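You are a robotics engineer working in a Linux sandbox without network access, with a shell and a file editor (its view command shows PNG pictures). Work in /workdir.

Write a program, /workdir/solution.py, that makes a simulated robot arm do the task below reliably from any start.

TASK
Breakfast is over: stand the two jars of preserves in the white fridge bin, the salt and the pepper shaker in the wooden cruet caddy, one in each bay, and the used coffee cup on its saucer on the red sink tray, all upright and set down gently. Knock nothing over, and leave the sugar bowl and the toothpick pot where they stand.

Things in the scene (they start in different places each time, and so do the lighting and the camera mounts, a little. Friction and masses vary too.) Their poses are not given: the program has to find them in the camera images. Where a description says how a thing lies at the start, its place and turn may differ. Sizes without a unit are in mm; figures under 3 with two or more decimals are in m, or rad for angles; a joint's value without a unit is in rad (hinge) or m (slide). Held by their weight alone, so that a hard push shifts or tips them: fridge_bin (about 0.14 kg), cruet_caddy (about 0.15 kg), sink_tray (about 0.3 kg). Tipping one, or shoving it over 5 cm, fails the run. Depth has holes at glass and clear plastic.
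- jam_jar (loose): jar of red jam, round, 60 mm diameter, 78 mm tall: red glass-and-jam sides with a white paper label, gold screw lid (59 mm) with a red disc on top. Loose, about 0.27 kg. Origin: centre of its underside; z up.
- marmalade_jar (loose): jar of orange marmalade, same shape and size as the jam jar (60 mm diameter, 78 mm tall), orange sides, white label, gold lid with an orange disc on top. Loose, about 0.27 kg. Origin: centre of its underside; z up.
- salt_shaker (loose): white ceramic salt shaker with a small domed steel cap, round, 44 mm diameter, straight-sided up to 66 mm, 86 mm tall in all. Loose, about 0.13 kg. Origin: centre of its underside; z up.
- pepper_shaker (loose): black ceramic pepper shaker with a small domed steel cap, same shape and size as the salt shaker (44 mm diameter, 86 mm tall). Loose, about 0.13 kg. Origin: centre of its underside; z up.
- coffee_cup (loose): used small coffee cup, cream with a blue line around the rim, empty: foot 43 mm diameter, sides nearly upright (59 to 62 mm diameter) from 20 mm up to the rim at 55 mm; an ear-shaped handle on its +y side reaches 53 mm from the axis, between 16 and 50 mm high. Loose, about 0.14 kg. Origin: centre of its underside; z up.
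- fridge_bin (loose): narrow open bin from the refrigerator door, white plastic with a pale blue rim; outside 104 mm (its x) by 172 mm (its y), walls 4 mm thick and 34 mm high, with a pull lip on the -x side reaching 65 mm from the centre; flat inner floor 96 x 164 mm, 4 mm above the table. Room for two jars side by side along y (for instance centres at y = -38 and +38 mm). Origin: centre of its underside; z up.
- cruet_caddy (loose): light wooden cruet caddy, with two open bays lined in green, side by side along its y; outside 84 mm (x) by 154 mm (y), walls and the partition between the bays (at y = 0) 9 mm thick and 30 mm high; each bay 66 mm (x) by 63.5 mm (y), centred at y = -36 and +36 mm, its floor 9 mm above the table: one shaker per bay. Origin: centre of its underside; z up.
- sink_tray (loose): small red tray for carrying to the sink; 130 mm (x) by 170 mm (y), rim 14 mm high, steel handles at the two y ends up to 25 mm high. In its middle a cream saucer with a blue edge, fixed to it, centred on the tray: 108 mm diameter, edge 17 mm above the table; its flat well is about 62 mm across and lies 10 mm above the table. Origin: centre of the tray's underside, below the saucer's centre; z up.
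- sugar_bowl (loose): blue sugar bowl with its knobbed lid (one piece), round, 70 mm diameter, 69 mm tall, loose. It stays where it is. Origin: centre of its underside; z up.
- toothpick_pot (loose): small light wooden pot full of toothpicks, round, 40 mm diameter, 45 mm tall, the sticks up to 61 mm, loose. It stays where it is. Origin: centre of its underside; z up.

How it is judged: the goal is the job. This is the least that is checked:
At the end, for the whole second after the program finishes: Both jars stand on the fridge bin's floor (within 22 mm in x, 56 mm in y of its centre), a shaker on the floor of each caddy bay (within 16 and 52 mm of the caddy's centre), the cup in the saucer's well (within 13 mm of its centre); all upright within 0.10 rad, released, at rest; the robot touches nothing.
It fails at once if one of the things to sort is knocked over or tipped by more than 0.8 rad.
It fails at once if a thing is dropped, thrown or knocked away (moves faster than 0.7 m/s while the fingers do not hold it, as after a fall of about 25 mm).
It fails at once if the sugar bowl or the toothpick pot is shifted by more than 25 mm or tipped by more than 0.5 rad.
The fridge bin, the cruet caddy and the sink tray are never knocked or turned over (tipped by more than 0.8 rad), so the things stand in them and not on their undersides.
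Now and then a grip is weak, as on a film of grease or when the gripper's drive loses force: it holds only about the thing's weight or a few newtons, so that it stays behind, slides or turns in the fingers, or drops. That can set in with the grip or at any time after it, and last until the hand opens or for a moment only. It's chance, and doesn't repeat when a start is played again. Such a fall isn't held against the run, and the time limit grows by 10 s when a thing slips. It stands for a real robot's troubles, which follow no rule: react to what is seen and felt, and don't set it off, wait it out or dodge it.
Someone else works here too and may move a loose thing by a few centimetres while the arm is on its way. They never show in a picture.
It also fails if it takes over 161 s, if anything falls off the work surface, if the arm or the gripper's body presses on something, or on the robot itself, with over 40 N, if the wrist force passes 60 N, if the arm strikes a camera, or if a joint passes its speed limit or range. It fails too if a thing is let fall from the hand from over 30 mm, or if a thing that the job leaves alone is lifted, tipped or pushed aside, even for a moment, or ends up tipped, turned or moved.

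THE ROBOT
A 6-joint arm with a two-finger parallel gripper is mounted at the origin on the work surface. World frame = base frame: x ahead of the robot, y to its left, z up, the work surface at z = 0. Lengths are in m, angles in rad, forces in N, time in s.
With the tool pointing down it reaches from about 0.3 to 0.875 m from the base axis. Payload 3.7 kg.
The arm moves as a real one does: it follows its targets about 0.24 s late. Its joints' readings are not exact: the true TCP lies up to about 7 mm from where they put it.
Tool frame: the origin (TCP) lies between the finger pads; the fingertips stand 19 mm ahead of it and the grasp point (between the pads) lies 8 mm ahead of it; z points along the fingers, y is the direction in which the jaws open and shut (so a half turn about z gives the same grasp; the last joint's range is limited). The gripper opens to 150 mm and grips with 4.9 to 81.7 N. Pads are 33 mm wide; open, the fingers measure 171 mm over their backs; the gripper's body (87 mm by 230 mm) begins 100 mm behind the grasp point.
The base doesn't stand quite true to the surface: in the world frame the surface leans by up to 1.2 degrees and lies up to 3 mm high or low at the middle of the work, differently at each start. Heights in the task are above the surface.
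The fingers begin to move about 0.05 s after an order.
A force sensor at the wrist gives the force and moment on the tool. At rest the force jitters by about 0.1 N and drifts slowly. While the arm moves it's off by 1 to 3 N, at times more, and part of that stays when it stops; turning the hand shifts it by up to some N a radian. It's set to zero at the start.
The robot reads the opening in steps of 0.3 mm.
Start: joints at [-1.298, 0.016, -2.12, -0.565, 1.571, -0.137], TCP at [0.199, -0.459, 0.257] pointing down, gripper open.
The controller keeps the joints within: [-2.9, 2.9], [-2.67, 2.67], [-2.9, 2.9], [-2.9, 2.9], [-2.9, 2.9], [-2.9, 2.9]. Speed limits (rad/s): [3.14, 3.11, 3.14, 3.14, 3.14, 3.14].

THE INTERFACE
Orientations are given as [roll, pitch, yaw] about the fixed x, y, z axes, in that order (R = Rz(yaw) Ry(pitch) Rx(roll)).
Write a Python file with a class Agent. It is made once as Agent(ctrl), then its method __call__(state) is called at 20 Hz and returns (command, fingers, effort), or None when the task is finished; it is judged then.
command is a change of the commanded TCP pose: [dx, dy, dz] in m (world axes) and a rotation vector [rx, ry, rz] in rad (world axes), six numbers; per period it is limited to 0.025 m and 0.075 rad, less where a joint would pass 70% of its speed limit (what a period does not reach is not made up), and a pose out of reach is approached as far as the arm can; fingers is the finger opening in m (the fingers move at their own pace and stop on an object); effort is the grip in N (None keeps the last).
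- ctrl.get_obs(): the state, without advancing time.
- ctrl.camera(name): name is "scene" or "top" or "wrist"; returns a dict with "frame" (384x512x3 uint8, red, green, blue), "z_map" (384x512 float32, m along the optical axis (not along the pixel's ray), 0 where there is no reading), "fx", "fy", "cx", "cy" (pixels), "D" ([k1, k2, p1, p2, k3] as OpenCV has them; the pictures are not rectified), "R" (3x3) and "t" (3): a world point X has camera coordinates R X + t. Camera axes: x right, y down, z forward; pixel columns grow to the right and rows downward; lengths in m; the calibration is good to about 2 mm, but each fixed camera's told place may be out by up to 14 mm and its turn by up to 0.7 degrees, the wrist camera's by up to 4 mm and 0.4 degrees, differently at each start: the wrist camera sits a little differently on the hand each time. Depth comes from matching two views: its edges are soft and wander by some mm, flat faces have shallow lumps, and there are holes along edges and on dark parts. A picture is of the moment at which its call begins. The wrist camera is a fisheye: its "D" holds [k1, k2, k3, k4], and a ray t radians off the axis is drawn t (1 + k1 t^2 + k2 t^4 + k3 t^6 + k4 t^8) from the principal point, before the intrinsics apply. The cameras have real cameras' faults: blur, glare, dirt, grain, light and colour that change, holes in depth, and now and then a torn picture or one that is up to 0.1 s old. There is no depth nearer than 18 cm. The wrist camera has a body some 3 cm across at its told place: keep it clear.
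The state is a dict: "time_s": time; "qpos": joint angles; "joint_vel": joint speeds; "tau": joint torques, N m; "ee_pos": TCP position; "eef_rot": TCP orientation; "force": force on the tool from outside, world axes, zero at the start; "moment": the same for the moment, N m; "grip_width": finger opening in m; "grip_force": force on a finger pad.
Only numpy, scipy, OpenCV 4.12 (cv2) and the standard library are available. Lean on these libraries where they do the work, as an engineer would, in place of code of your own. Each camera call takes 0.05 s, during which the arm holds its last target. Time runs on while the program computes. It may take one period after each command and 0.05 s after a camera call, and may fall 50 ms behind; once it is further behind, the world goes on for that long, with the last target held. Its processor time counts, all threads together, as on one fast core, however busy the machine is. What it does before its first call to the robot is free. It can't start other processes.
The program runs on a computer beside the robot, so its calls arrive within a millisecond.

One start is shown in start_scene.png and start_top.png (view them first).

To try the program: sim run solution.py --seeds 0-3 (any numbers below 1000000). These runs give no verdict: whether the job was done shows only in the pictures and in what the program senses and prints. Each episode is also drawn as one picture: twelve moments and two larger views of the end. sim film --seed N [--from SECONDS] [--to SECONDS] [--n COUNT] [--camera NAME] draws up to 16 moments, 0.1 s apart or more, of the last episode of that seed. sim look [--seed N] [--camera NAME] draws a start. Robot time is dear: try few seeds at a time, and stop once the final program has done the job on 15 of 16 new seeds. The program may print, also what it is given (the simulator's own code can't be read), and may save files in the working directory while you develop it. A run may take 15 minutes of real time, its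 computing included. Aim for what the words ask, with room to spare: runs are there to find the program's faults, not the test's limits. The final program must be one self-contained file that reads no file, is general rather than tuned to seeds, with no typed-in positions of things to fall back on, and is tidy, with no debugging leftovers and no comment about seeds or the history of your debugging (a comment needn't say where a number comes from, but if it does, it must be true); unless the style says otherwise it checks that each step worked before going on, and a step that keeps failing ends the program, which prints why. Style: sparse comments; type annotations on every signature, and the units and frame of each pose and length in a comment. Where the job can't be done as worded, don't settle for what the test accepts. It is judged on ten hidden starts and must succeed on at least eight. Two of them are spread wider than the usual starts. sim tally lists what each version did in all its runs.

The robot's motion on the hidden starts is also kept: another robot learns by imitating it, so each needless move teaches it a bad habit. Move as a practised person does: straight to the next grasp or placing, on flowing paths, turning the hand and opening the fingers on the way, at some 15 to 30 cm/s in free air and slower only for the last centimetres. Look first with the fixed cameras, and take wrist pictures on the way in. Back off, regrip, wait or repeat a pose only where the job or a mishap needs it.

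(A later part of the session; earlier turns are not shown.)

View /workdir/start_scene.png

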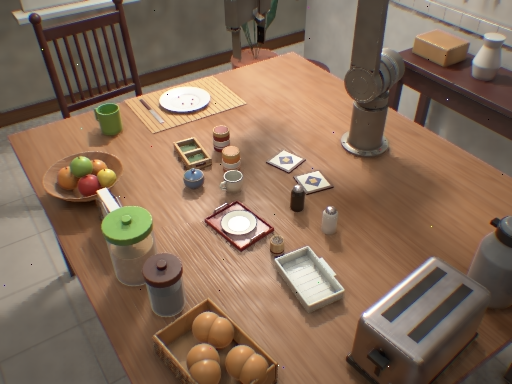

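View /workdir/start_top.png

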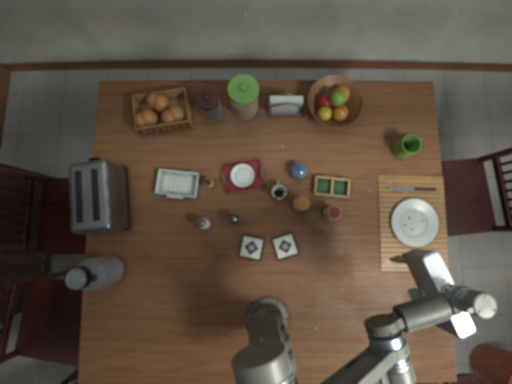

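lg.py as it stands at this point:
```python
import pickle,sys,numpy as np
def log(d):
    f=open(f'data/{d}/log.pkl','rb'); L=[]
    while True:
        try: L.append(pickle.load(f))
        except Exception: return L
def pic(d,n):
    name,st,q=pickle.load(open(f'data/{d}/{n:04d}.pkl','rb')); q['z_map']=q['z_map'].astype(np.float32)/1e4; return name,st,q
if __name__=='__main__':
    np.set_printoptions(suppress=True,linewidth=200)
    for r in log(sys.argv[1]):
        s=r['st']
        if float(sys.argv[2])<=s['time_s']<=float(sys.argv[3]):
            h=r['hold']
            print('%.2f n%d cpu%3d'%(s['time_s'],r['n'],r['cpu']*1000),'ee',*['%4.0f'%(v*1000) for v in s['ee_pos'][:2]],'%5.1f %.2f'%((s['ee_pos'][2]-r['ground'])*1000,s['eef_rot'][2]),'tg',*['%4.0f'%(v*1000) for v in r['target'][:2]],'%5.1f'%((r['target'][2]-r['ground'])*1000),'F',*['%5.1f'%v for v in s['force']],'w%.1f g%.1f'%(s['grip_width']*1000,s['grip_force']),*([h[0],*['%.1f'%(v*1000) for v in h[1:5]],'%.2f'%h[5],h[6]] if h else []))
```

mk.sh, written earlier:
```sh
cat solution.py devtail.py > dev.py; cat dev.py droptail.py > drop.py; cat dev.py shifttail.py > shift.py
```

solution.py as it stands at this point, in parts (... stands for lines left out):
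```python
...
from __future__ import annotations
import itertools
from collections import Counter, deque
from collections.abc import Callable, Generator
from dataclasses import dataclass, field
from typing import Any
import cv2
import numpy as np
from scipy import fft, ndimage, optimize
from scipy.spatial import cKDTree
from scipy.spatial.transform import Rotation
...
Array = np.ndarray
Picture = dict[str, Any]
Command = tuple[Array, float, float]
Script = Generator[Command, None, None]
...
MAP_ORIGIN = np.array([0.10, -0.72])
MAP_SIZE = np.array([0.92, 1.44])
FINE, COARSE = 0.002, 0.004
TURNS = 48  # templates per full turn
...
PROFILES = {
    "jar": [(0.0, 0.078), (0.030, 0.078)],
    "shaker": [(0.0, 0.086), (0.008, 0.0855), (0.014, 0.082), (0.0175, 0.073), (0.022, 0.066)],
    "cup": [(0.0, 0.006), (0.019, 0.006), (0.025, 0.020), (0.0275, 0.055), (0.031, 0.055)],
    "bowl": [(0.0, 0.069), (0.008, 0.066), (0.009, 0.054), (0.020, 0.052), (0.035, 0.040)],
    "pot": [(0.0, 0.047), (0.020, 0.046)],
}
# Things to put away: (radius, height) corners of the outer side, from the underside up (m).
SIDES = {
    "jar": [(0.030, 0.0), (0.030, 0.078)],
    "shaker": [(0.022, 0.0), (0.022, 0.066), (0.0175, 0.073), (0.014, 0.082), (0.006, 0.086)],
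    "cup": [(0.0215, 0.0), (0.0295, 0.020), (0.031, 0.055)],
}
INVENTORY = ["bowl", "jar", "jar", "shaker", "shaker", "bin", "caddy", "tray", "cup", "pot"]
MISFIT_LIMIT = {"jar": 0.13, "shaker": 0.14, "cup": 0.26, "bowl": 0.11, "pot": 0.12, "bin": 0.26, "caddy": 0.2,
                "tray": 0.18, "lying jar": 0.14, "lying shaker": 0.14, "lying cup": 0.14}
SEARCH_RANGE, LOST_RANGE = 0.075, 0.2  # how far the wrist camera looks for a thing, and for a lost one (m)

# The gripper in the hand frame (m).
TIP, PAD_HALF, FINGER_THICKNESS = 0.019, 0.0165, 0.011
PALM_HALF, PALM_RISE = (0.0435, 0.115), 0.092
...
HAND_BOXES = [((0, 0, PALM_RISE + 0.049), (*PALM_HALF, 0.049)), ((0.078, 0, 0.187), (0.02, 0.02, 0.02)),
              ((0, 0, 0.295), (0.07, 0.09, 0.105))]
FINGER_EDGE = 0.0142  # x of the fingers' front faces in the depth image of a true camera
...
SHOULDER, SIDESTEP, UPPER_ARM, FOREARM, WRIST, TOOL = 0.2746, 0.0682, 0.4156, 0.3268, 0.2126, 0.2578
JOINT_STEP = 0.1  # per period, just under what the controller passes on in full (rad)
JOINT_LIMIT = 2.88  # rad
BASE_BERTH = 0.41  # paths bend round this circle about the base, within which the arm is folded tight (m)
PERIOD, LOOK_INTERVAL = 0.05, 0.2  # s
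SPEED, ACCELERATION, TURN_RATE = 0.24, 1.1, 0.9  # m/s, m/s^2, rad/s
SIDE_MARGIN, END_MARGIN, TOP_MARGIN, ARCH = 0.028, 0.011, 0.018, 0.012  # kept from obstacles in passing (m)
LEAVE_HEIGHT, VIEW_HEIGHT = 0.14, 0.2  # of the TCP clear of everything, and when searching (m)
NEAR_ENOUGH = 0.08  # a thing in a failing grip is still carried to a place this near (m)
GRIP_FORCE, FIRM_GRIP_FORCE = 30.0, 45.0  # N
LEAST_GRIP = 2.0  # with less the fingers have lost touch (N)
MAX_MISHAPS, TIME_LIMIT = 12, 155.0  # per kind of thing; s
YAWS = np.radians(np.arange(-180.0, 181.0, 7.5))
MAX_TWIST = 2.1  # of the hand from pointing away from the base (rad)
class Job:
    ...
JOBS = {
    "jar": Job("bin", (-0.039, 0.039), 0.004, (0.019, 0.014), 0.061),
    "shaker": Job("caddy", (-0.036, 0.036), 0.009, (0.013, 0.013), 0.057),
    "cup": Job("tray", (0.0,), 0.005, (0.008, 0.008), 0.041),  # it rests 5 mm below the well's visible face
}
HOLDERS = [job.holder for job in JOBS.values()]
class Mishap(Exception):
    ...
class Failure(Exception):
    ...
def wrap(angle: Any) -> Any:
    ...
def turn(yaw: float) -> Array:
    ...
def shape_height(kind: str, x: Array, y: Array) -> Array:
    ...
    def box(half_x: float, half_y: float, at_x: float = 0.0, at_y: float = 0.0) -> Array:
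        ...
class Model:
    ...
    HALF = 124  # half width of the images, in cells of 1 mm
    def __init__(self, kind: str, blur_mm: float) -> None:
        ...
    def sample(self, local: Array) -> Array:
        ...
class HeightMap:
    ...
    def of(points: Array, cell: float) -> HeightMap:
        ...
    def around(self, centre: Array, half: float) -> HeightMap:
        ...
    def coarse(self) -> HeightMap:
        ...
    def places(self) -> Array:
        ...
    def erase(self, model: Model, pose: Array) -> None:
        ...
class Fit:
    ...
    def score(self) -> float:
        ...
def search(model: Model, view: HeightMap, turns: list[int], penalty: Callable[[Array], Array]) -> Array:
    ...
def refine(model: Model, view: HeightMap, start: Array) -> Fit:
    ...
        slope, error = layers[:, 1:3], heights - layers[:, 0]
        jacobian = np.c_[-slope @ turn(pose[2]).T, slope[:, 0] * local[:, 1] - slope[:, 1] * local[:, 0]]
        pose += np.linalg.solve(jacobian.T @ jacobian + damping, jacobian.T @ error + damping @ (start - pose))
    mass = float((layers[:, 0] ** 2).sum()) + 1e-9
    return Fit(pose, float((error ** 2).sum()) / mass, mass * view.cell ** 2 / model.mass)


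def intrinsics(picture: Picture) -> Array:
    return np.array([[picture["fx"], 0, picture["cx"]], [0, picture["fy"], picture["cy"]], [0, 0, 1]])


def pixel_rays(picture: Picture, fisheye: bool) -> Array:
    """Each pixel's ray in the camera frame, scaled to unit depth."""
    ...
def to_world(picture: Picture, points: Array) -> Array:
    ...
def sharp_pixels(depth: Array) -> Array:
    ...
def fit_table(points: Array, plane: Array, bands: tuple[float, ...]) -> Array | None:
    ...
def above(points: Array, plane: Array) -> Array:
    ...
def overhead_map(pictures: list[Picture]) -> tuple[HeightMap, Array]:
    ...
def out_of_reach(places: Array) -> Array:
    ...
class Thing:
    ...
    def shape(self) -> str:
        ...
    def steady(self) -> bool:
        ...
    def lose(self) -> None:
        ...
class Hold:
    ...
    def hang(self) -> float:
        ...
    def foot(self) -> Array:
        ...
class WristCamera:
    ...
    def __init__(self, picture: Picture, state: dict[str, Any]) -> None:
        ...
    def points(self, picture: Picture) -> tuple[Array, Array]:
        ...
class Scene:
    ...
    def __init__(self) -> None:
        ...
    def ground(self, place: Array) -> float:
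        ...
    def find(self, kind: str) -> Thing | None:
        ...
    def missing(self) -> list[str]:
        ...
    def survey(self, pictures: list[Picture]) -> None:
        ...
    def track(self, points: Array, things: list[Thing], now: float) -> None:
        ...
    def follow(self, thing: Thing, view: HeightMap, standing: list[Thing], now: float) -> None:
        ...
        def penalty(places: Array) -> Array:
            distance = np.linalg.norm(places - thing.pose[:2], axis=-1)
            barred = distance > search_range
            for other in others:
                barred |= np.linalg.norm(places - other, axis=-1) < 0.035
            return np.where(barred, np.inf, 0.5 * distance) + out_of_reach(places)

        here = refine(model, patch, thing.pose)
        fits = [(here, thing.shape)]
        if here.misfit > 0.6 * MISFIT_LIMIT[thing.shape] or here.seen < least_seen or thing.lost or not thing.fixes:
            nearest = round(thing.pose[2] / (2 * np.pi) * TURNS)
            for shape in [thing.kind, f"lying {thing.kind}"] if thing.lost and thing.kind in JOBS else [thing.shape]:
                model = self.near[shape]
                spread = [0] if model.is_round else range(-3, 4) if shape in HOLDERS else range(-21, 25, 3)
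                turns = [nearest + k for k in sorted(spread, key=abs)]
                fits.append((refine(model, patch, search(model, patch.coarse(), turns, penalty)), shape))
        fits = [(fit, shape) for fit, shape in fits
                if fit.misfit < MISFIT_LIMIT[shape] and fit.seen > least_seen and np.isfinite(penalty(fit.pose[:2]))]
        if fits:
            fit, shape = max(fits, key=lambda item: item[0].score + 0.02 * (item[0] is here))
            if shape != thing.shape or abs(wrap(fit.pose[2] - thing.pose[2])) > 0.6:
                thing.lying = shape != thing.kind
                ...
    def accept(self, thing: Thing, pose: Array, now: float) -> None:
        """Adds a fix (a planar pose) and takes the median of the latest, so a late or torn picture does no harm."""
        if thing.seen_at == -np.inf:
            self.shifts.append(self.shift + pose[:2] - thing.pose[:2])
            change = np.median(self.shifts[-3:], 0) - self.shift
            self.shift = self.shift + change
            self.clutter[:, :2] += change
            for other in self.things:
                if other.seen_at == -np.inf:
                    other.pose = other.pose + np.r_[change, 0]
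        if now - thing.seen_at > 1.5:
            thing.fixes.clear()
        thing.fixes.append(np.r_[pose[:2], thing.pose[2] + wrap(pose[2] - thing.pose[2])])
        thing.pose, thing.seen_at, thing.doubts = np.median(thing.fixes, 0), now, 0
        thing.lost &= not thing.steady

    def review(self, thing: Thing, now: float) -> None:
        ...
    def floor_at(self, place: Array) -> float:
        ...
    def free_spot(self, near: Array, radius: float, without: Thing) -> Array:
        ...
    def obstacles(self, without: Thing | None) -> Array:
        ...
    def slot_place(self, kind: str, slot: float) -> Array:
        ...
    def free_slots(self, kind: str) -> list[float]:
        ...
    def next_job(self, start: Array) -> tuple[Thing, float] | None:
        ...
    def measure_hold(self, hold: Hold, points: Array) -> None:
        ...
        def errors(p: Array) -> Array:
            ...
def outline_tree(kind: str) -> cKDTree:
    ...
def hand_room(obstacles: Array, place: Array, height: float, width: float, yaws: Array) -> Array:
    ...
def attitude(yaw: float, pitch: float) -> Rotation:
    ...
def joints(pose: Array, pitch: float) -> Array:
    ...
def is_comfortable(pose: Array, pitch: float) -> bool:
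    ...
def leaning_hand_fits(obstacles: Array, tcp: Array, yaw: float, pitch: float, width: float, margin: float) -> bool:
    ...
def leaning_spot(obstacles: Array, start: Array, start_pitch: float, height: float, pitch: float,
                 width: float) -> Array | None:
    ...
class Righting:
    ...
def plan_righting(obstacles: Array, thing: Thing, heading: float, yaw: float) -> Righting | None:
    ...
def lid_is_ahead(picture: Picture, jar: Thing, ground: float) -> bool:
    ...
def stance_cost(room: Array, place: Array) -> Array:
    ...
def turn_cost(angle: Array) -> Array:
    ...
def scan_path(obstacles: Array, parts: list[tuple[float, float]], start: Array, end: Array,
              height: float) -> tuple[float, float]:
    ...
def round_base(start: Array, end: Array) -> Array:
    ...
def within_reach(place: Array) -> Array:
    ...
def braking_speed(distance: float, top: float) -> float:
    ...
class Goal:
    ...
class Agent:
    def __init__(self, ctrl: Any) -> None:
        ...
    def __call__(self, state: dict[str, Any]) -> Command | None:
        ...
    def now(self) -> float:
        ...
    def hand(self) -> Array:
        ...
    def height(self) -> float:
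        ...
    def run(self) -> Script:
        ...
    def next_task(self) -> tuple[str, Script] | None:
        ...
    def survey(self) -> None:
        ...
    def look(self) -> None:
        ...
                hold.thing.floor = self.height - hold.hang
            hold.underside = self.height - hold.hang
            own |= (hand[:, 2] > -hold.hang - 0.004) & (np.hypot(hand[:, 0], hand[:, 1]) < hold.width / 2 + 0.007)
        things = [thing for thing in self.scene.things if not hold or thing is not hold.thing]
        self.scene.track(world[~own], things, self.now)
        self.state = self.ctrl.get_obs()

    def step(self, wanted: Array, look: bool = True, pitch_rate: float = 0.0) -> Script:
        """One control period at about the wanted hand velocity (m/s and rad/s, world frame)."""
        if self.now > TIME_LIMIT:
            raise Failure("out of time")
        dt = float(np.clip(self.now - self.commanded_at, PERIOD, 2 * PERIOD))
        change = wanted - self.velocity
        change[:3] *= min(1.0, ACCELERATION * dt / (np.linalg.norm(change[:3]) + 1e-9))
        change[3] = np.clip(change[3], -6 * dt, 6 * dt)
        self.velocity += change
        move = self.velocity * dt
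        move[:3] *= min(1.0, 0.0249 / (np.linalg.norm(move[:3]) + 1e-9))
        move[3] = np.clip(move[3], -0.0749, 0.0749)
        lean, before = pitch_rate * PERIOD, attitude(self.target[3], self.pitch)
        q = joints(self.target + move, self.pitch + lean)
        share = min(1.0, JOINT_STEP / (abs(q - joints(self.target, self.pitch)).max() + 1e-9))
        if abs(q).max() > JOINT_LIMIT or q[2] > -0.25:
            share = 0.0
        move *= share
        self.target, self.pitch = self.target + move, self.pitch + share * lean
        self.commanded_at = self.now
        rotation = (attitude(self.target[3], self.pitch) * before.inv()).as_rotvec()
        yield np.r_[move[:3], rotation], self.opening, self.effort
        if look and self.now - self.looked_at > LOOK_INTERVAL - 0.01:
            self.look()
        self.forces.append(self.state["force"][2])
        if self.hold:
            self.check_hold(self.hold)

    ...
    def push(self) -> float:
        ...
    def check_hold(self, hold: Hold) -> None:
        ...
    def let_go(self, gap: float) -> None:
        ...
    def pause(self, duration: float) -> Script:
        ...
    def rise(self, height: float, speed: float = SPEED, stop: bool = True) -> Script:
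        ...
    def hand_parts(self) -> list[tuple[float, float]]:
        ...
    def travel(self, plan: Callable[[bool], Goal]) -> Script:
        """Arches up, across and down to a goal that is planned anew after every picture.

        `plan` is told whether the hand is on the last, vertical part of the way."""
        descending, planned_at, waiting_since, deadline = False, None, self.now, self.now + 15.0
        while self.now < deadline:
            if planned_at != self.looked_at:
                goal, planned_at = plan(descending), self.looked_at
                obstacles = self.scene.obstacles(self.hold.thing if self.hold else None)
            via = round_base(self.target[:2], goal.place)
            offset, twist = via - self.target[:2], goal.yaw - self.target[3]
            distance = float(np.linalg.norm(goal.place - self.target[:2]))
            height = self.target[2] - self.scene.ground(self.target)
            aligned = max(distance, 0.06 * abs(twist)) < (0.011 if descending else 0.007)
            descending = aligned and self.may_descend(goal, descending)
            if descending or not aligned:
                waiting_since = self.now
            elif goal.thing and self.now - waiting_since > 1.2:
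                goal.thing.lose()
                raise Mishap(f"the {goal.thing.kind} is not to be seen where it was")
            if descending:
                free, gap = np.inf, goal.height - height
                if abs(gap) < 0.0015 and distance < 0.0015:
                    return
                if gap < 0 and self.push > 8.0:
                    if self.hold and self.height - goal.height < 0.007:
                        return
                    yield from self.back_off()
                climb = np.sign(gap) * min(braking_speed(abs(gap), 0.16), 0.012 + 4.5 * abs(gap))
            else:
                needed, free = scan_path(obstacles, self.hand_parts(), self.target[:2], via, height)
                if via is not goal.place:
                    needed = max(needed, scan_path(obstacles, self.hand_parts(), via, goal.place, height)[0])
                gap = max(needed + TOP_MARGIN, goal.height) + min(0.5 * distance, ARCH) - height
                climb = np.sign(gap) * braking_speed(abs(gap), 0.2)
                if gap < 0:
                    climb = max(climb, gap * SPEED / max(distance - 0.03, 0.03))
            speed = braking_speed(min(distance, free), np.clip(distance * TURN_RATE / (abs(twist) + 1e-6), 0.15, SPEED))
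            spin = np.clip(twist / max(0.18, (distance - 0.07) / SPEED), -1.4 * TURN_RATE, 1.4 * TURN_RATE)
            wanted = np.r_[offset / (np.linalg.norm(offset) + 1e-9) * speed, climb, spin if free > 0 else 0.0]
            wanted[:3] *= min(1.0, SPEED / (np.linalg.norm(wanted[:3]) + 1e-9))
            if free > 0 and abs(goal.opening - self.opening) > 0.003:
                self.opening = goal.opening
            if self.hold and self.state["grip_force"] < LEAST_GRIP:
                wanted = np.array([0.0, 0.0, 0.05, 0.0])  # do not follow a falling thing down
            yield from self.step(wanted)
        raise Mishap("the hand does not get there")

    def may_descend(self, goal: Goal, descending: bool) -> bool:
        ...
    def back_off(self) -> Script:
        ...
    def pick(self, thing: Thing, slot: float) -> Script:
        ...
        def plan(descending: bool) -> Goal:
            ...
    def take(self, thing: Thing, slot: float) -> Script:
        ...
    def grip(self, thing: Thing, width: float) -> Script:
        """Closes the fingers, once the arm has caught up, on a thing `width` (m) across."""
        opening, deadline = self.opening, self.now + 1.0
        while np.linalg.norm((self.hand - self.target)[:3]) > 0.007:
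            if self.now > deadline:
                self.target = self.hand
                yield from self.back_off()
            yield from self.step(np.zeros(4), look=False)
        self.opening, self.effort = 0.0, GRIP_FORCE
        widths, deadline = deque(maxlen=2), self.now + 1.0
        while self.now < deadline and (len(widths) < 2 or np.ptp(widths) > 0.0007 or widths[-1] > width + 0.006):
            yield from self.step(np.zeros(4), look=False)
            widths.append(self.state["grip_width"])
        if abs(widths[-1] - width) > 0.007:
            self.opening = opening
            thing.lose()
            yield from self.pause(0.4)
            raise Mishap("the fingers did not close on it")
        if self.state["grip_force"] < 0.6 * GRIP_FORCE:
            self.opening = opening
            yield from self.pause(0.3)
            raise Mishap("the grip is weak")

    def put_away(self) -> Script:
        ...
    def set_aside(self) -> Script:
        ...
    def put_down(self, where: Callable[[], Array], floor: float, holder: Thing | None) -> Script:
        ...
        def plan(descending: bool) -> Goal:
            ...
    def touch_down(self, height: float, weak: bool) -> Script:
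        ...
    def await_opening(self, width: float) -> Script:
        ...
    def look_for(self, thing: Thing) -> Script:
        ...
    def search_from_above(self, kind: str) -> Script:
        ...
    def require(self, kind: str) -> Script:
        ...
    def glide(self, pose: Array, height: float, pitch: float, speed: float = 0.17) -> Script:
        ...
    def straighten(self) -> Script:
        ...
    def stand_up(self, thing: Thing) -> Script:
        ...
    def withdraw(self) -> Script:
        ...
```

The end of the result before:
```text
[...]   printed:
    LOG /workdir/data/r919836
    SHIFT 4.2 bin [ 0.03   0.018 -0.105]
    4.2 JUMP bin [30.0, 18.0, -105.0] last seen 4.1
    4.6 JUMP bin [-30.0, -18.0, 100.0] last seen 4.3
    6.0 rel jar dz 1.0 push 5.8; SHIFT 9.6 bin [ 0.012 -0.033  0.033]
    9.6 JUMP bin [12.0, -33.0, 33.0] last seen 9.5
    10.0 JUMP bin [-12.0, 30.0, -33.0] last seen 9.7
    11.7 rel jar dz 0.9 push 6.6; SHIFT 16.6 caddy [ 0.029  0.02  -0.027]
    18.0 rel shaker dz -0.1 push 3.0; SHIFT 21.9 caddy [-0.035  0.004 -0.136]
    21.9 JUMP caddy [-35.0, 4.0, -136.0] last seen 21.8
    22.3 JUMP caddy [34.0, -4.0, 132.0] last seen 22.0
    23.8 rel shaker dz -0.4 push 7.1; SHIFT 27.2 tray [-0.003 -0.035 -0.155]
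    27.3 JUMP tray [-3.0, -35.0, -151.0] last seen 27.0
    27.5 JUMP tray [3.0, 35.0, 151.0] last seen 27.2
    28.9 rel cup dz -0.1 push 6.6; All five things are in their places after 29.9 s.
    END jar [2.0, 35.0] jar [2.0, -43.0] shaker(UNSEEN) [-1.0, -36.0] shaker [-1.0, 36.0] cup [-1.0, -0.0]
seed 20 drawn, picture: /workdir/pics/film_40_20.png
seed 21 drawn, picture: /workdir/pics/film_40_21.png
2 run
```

```bash
cd /workdir; cat > plot.py <<'E'
from lg import *
import cv2
ims=[]
for d in sys.argv[1:]:
    L=log(d); t=np.array([r['st']['time_s'] for r in L]); P=np.array([r['st']['ee_pos'] for r in L]); yaw=np.array([r['st']['eef_rot'][2] for r in L]); w=np.array([r['st']['grip_width'] for r in L])
    v=np.linalg.norm(np.diff(P,axis=0),axis=1)/np.diff(t); im=np.full((480,1900,3),255,np.uint8)
    def line(x,y,c): cv2.polylines(im,[np.c_[x,y].astype(np.int32)],False,c,1,cv2.LINE_AA)
    for g in (0,.1,.2,.3): line([0,1450],[470-g*1400]*2,(220,220,220))
    line(t[1:]*40,470-v*1400,(0,0,255)); line(t*40,470-P[:,2]*1400,(255,0,0)); line(t*40,100-yaw*40,(0,150,0)); line(t*40,470-w*1400,(0,0,0))
    line(1680-P[:,1]*450,470-P[:,0]*550,(0,0,0)); ims.append(im)
cv2.imwrite('pics/o.png',np.vstack(ims))
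E
python3 plot.py r356496 r561961 r488806
```

View /workdir/pics/o.png

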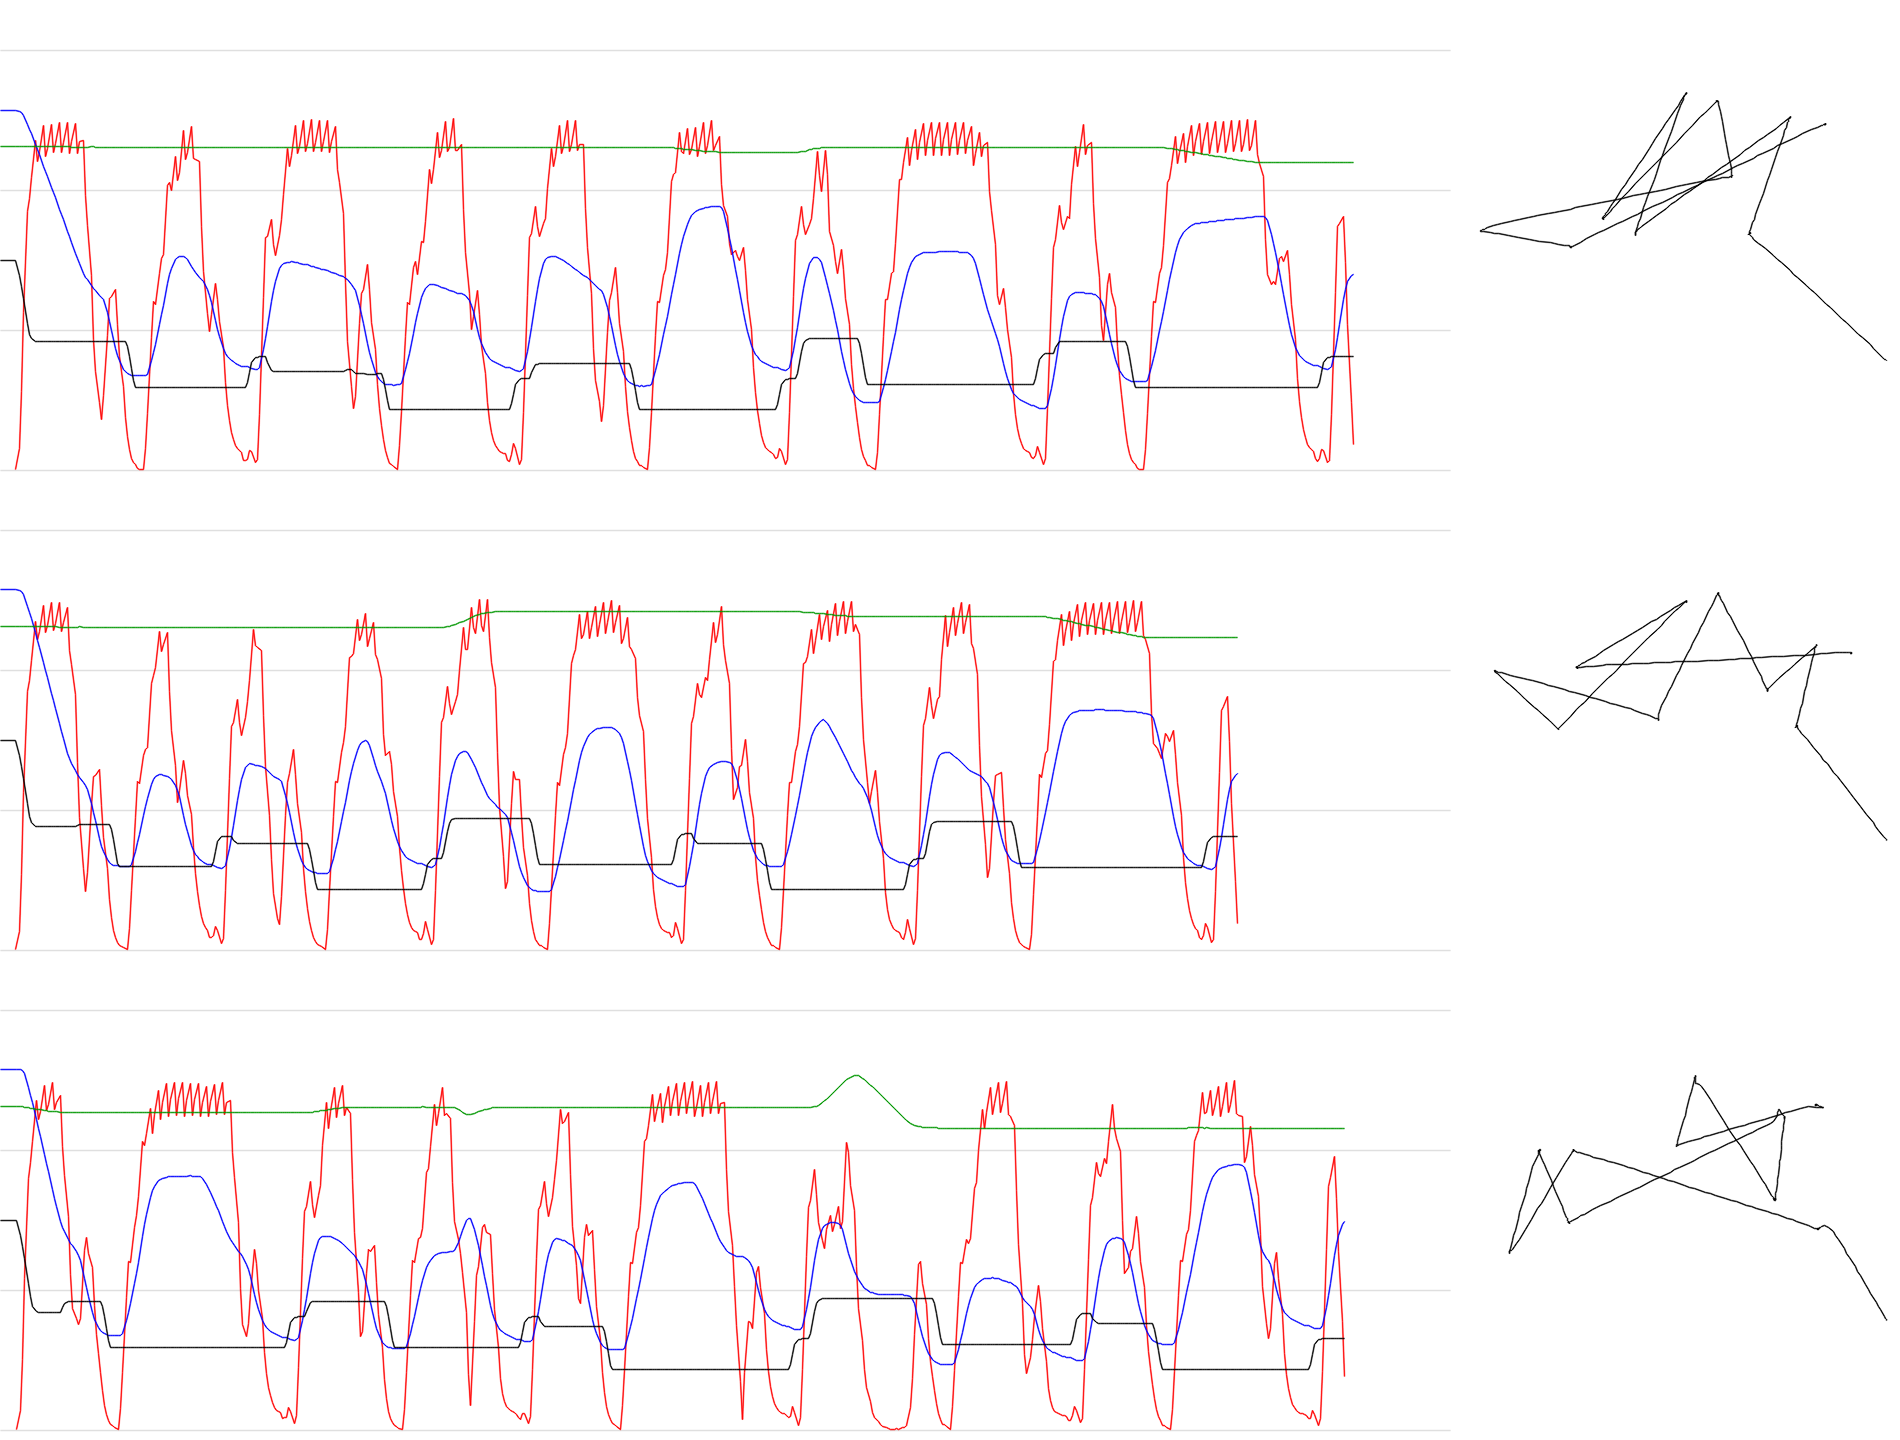

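```bash
cd /workdir; python3 - <<'E'
from lg import *
n=0
for r in log('r488806'):
    if r['n']!=n and (r['now']<0.6 or 19.5<r['now']<23): n=r['n']; print(round(r['now'],1),n,r['target'].round(3),[(k,p.round(3).tolist(),round(t,1)) for k,p,t,_ in r['things'] if 'cup' in k])
for r in log('r356496'):
    if 1.9<r['now']<2.9 or 8.2<r['now']<9.2: print(round(r['now'],2),r['target'].round(3),round(r['ground'],3),[(k,p[:2].round(3).tolist(),round(t,1)) for k,p,t,_ in r['things'] if np.linalg.norm(p[:2]-r['target'][:2])<0.07])
E
cat > t7.py <<'E'
from solution import *
from lg import *
import glob,os
sc=Scene(); W={k:[] for k in INVENTORY}
for d in sorted(glob.glob('data/r*'),key=os.path.getmtime):
    d=d[5:]; L=log(d)
    if d in('r410524','r80524','r68225','r376032','r183424','r439218','r944246','r365871','r981798'): continue
    y0=[p[2] for k,p,_,_ in L[0]['things'] if k=='cup'][0]; y1=[[p[2] for k,p,_,_ in r['things'] if k=='cup'][0] for r in L if r['hold'] and r['hold'][0]=='cup'][0]
    v,_=overhead_map([pic(d,i)[2] for i in (1,2,3)])
    for k in INVENTORY:
        m=sc.far[k]; f=refine(m,v,search(m,v,[0] if m.is_round else list(range(0,TURNS,2)),out_of_reach)); v.erase(m,f.pose); W[k].append((f.misfit,f.seen,np.hypot(*f.pose[:2])))
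    print(d,round(wrap(y0-y1),2),end='; ')
for k in W: a=np.array(W[k]); print(k,a[:,0].max().round(3),MISFIT_LIMIT[k],a[:,1].min().round(2),a[:,2].min().round(2),a[:,2].max().round(2))
E
python3 t7.py
```

```text
0.4 4 [ 0.207 -0.453  0.252 -1.184] [('cup', [0.418, -0.231, 5.709], -inf)]
0.5 5 [ 0.222 -0.442  0.24  -1.204] [('cup', [0.419, -0.21, 5.709], -inf)]
19.5 87 [ 0.569 -0.232  0.072 -1.178] [('cup', [0.42, -0.211, 7.891], 18.6)]
19.9 88 [ 0.569 -0.232  0.09  -1.178] [('cup', [0.42, -0.211, 7.891], 18.6)]
20.1 89 [ 0.569 -0.232  0.13  -1.178] [('cup', [0.42, -0.211, 7.891], 18.6)]
20.3 90 [ 0.548 -0.229  0.149 -1.058] [('cup', [0.42, -0.211, 7.891], 18.6)]
20.5 91 [ 0.518 -0.225  0.149 -0.857] [('cup', [0.42, -0.211, 7.891], 18.6)]
20.7 92 [ 0.487 -0.221  0.148 -0.656] [('cup', [0.42, -0.211, 7.891], 18.6)]
20.9 93 [ 0.456 -0.216  0.125 -0.455] [('cup', [0.42, -0.211, 7.891], 18.6)]
21.1 94 [ 0.426 -0.212  0.109 -0.345] [('cup', [0.418, -0.211, 5.836], 21.1)]
21.3 95 [ 0.419 -0.211  0.099 -0.447] [('cup', [0.418, -0.211, 5.824], 21.3)]
21.5 96 [ 0.418 -0.211  0.096 -0.648] [('cup', [0.417, -0.211, 5.812], 21.5)]
21.7 97 [ 0.417 -0.211  0.096 -0.849] [('cup', [0.417, -0.211, 5.809], 21.7)]
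21.9 98 [ 0.417 -0.211  0.095 -1.05 ] [('cup', [0.417, -0.211, 5.798], 21.9)]
22.1 99 [ 0.418 -0.21   0.096 -1.251] [('cup', [0.418, -0.21, 5.795], 22.1)]
22.3 100 [ 0.418 -0.21   0.096 -1.452] [('cup', [0.418, -0.21, 5.783], 22.3)]
22.5 101 [ 0.419 -0.21   0.095 -1.642] [('cup', [0.419, -0.21, 5.783], 22.5)]
22.7 102 [ 0.419 -0.21   0.071 -1.69 ] [('cup', [0.419, -0.209, 5.784], 22.7)]
22.9 103 [ 0.42  -0.209  0.051 -1.699] [('cup', [0.42, -0.209, 5.784], 22.9)]
1.93 [ 0.42  -0.166  0.133 -1.178] 0.004 [('jar', [0.431, -0.152], -inf)]
2.02 [ 0.425 -0.156  0.129 -1.178] 0.004 [('jar', [0.428, -0.151], -inf)]
2.08 [ 0.427 -0.153  0.127 -1.178] 0.004 [('jar', [0.428, -0.151], -inf)]
2.12 [ 0.427 -0.153  0.125 -1.178] 0.004 [('jar', [0.428, -0.151], -inf)]
2.23 [ 0.429 -0.153  0.122 -1.178] 0.004 [('jar', [0.431, -0.153], 2.2)]
2.27 [ 0.43  -0.153  0.121 -1.178] 0.004 [('jar', [0.431, -0.153], 2.2)]
2.33 [ 0.43  -0.153  0.121 -1.178] 0.004 [('jar', [0.431, -0.153], 2.2)]
2.42 [ 0.43  -0.153  0.108 -1.178] 0.003 [('jar', [0.43, -0.153], 2.4)]
2.48 [ 0.43  -0.153  0.1   -1.178] 0.003 [('jar', [0.43, -0.153], 2.4)]
2.52 [ 0.43  -0.153  0.092 -1.178] 0.003 [('jar', [0.43, -0.153], 2.4)]
2.62 [ 0.43  -0.153  0.078 -1.178] 0.003 [('jar', [0.43, -0.153], 2.6)]
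2.67 [ 0.43  -0.153  0.074 -1.178] 0.003 [('jar', [0.43, -0.153], 2.6)]
2.73 [ 0.43  -0.153  0.071 -1.178] 0.003 [('jar', [0.43, -0.153], 2.6)]
2.83 [ 0.43  -0.154  0.067 -1.178] 0.003 [('jar', [0.43, -0.154], 2.8)]
2.88 [ 0.43  -0.154  0.066 -1.178] 0.003 [('jar', [0.43, -0.154], 2.8)]
8.22 [ 0.445  0.081  0.137 -1.178] 0.002 [('shaker', [0.43, 0.105], -inf)]
8.32 [ 0.436  0.096  0.137 -1.178] 0.001 [('shaker', [0.43, 0.105], -inf)]
8.38 [ 0.432  0.101  0.135 -1.178] 0.001 [('shaker', [0.43, 0.105], -inf)]
8.43 [ 0.431  0.104  0.133 -1.178] 0.001 [('shaker', [0.43, 0.105], -inf)]
8.53 [ 0.429  0.102  0.129 -1.178] 0.001 [('shaker', [0.429, 0.1], 8.5)]
8.57 [ 0.429  0.101  0.127 -1.178] 0.001 [('shaker', [0.429, 0.1], 8.5)]
8.62 [ 0.429  0.101  0.127 -1.178] 0.001 [('shaker', [0.429, 0.1], 8.5)]
8.72 [ 0.429  0.1    0.114 -1.178] 0.001 [('shaker', [0.429, 0.1], 8.7)]
8.78 [ 0.429  0.1    0.106 -1.178] 0.001 [('shaker', [0.429, 0.1], 8.7)]
8.82 [ 0.429  0.1    0.098 -1.178] 0.001 [('shaker', [0.429, 0.1], 8.7)]
8.93 [ 0.429  0.1    0.082 -1.178] 0.001 [('shaker', [0.429, 0.1], 8.9)]
8.97 [ 0.429  0.1    0.076 -1.178] 0.001 [('shaker', [0.429, 0.1], 8.9)]
9.03 [ 0.429  0.1    0.071 -1.178] 0.001 [('shaker', [0.429, 0.1], 8.9)]
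9.12 [ 0.429  0.1    0.064 -1.178] 0.001 [('shaker', [0.429, 0.1], 9.1)]
9.18 [ 0.429  0.1    0.062 -1.178] 0.001 [('shaker', [0.429, 0.1], 9.1)]
r799115 -0.01; r415481 0.05; r574437 0.02; r364406 -0.01; r430907 -0.02; r146181 -0.01; r409206 -0.13; r561961 -0.09; r394145 -0.16; r663385 -0.05; r937698 -0.06; r711990 -0.03; r728472 0.01; r356496 0.0; r298727 -0.06; r919836 0.04; r488806 -0.06; bowl 0.041 0.11 0.98 0.54 0.77
jar 0.087 0.13 0.96 0.43 0.6
shaker 0.068 0.14 0.93 0.43 0.6
bin 0.138 0.26 0.98 0.56 0.72
caddy 0.068 0.2 0.99 0.54 0.71
tray 0.096 0.18 0.99 0.54 0.72
cup 0.152 0.26 0.95 0.41 0.62
pot 0.085 0.12 0.95 0.55 0.78
```

```bash
cd /workdir; python3 - <<'E'
s=open('solution.py').read()
def rep(a,b):
    global s
    assert s.count(a)>=1,a
    s=s.replace(a,b)
rep('''            if shape != thing.shape or abs(wrap(fit.pose[2] - thing.pose[2])) > 0.6:
''','''            if shape == "cup" and not shows_handle(patch, fit.pose):
                fit.pose[2] = thing.pose[2]
            if shape != thing.shape or abs(wrap(fit.pose[2] - thing.pose[2])) > 0.6:
''')
rep('''def intrinsics(''','''def shows_handle(view: HeightMap, pose: Array) -> bool:
    """Whether the handle of a cup at this planar pose is there to be seen."""
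    patch = view.around(pose[:2] + turn(pose[2]) @ [0.0, 0.042], 0.004)
    return (patch.heights > 0.035).sum() > 8


def intrinsics(''')
rep('''        thing.fixes.append(np.r_[pose[:2], thing.pose[2] + wrap(pose[2] - thing.pose[2])])
''','''        as_expected = not thing.fixes and not thing.lost and np.linalg.norm((pose - thing.pose)[:2]) < 0.006
        thing.fixes.extend([np.r_[pose[:2], thing.pose[2] + wrap(pose[2] - thing.pose[2])]] * (2 if as_expected else 1))
''')
rep("look: bool = True, pitch_rate","look_interval: float = LOOK_INTERVAL, pitch_rate")
rep("if look and self.now - self.looked_at > LOOK_INTERVAL - 0.01:","if self.now - self.looked_at > look_interval - 0.01:")
rep("look=False","look_interval=np.inf")
rep('''            yield from self.step(wanted)
        raise Mishap("the hand does not''','''            wants_sight = distance < 0.04 and not self.may_descend(goal, descending)
            yield from self.step(wanted, LOOK_INTERVAL / 2 if wants_sight else LOOK_INTERVAL)
        raise Mishap("the hand does not''')
rep('{"jar": 0.13,','{"jar": 0.15,'); rep('"pot": 0.12','"pot": 0.15')
open('solution.py','w').write(s)
E
sh mk.sh; awk 'length>120{print FNR": "length}' solution.py; sim run dev.py --seeds 20,12 | tee o.log; python3 plot.py $(grep -o 'r[0-9]\{4,\}' o.log)
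```

View /workdir/pics/o.png

```text
seed 20: ran (32.2 s, 0.15 s of it while the program computed)
  peaks (forces smoothed over 0.04 s; joint_speed as a share of its limit): {'wrist_N': 9.1, 'joint_speed': 0.27}; upsets: ['jam_jar was moved 26 mm at 0.8 s']
  printed:
    LOG /workdir/data/r463647
    1.6 JUMP jar [-19.0, 16.0, 0.0] last seen 1.4
    3.0 s, jar: the grip is failing
    3.0 TASK jar set_aside
    3.00 HOLD jar slide 0.0 tilt 0.01 miss 0 g 8.2 w 59.3
    7.2 rel jar dz 0.5 push 9.7; 12.4 rel jar dz 0.4 push 8.1; 18.8 rel shaker dz -0.3 push 5.9; 24.1 rel cup dz -0.2 push 6.3; 29.9 rel shaker dz -0.6 push 6.5; All five things are in their places after 30.9 s.
    END jar [1.0, 38.0] jar [1.0, -39.0] shaker [-3.0, -36.0] shaker [-2.0, 36.0] cup [-0.0, 1.0]
seed 12: ran (34.95 s, 0.15 s of it while the program computed)
  peaks (forces smoothed over 0.04 s; joint_speed as a share of its limit): {'wrist_N': 10.01, 'joint_speed': 0.27}
  printed:
    LOG /workdir/data/r681073
    6.0 rel jar dz 0.6 push 4.5; 12.4 rel shaker dz -0.3 push 5.7; 19.0 rel shaker dz -0.4 push 6.5; 25.6 rel cup dz -0.1 push 7.9; 32.7 rel jar dz 0.8 push 4.4; All five things are in their places after 33.6 s.
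    END jar [2.0, 38.0] jar [1.0, -39.0] shaker [2.0, -36.0] shaker [1.0, 36.0] cup [-1.0, -0.0]
seed 12 drawn, picture: /workdir/pics/film_42_12.png
seed 20 drawn, picture: /workdir/pics/film_42_20.png
2 run
```

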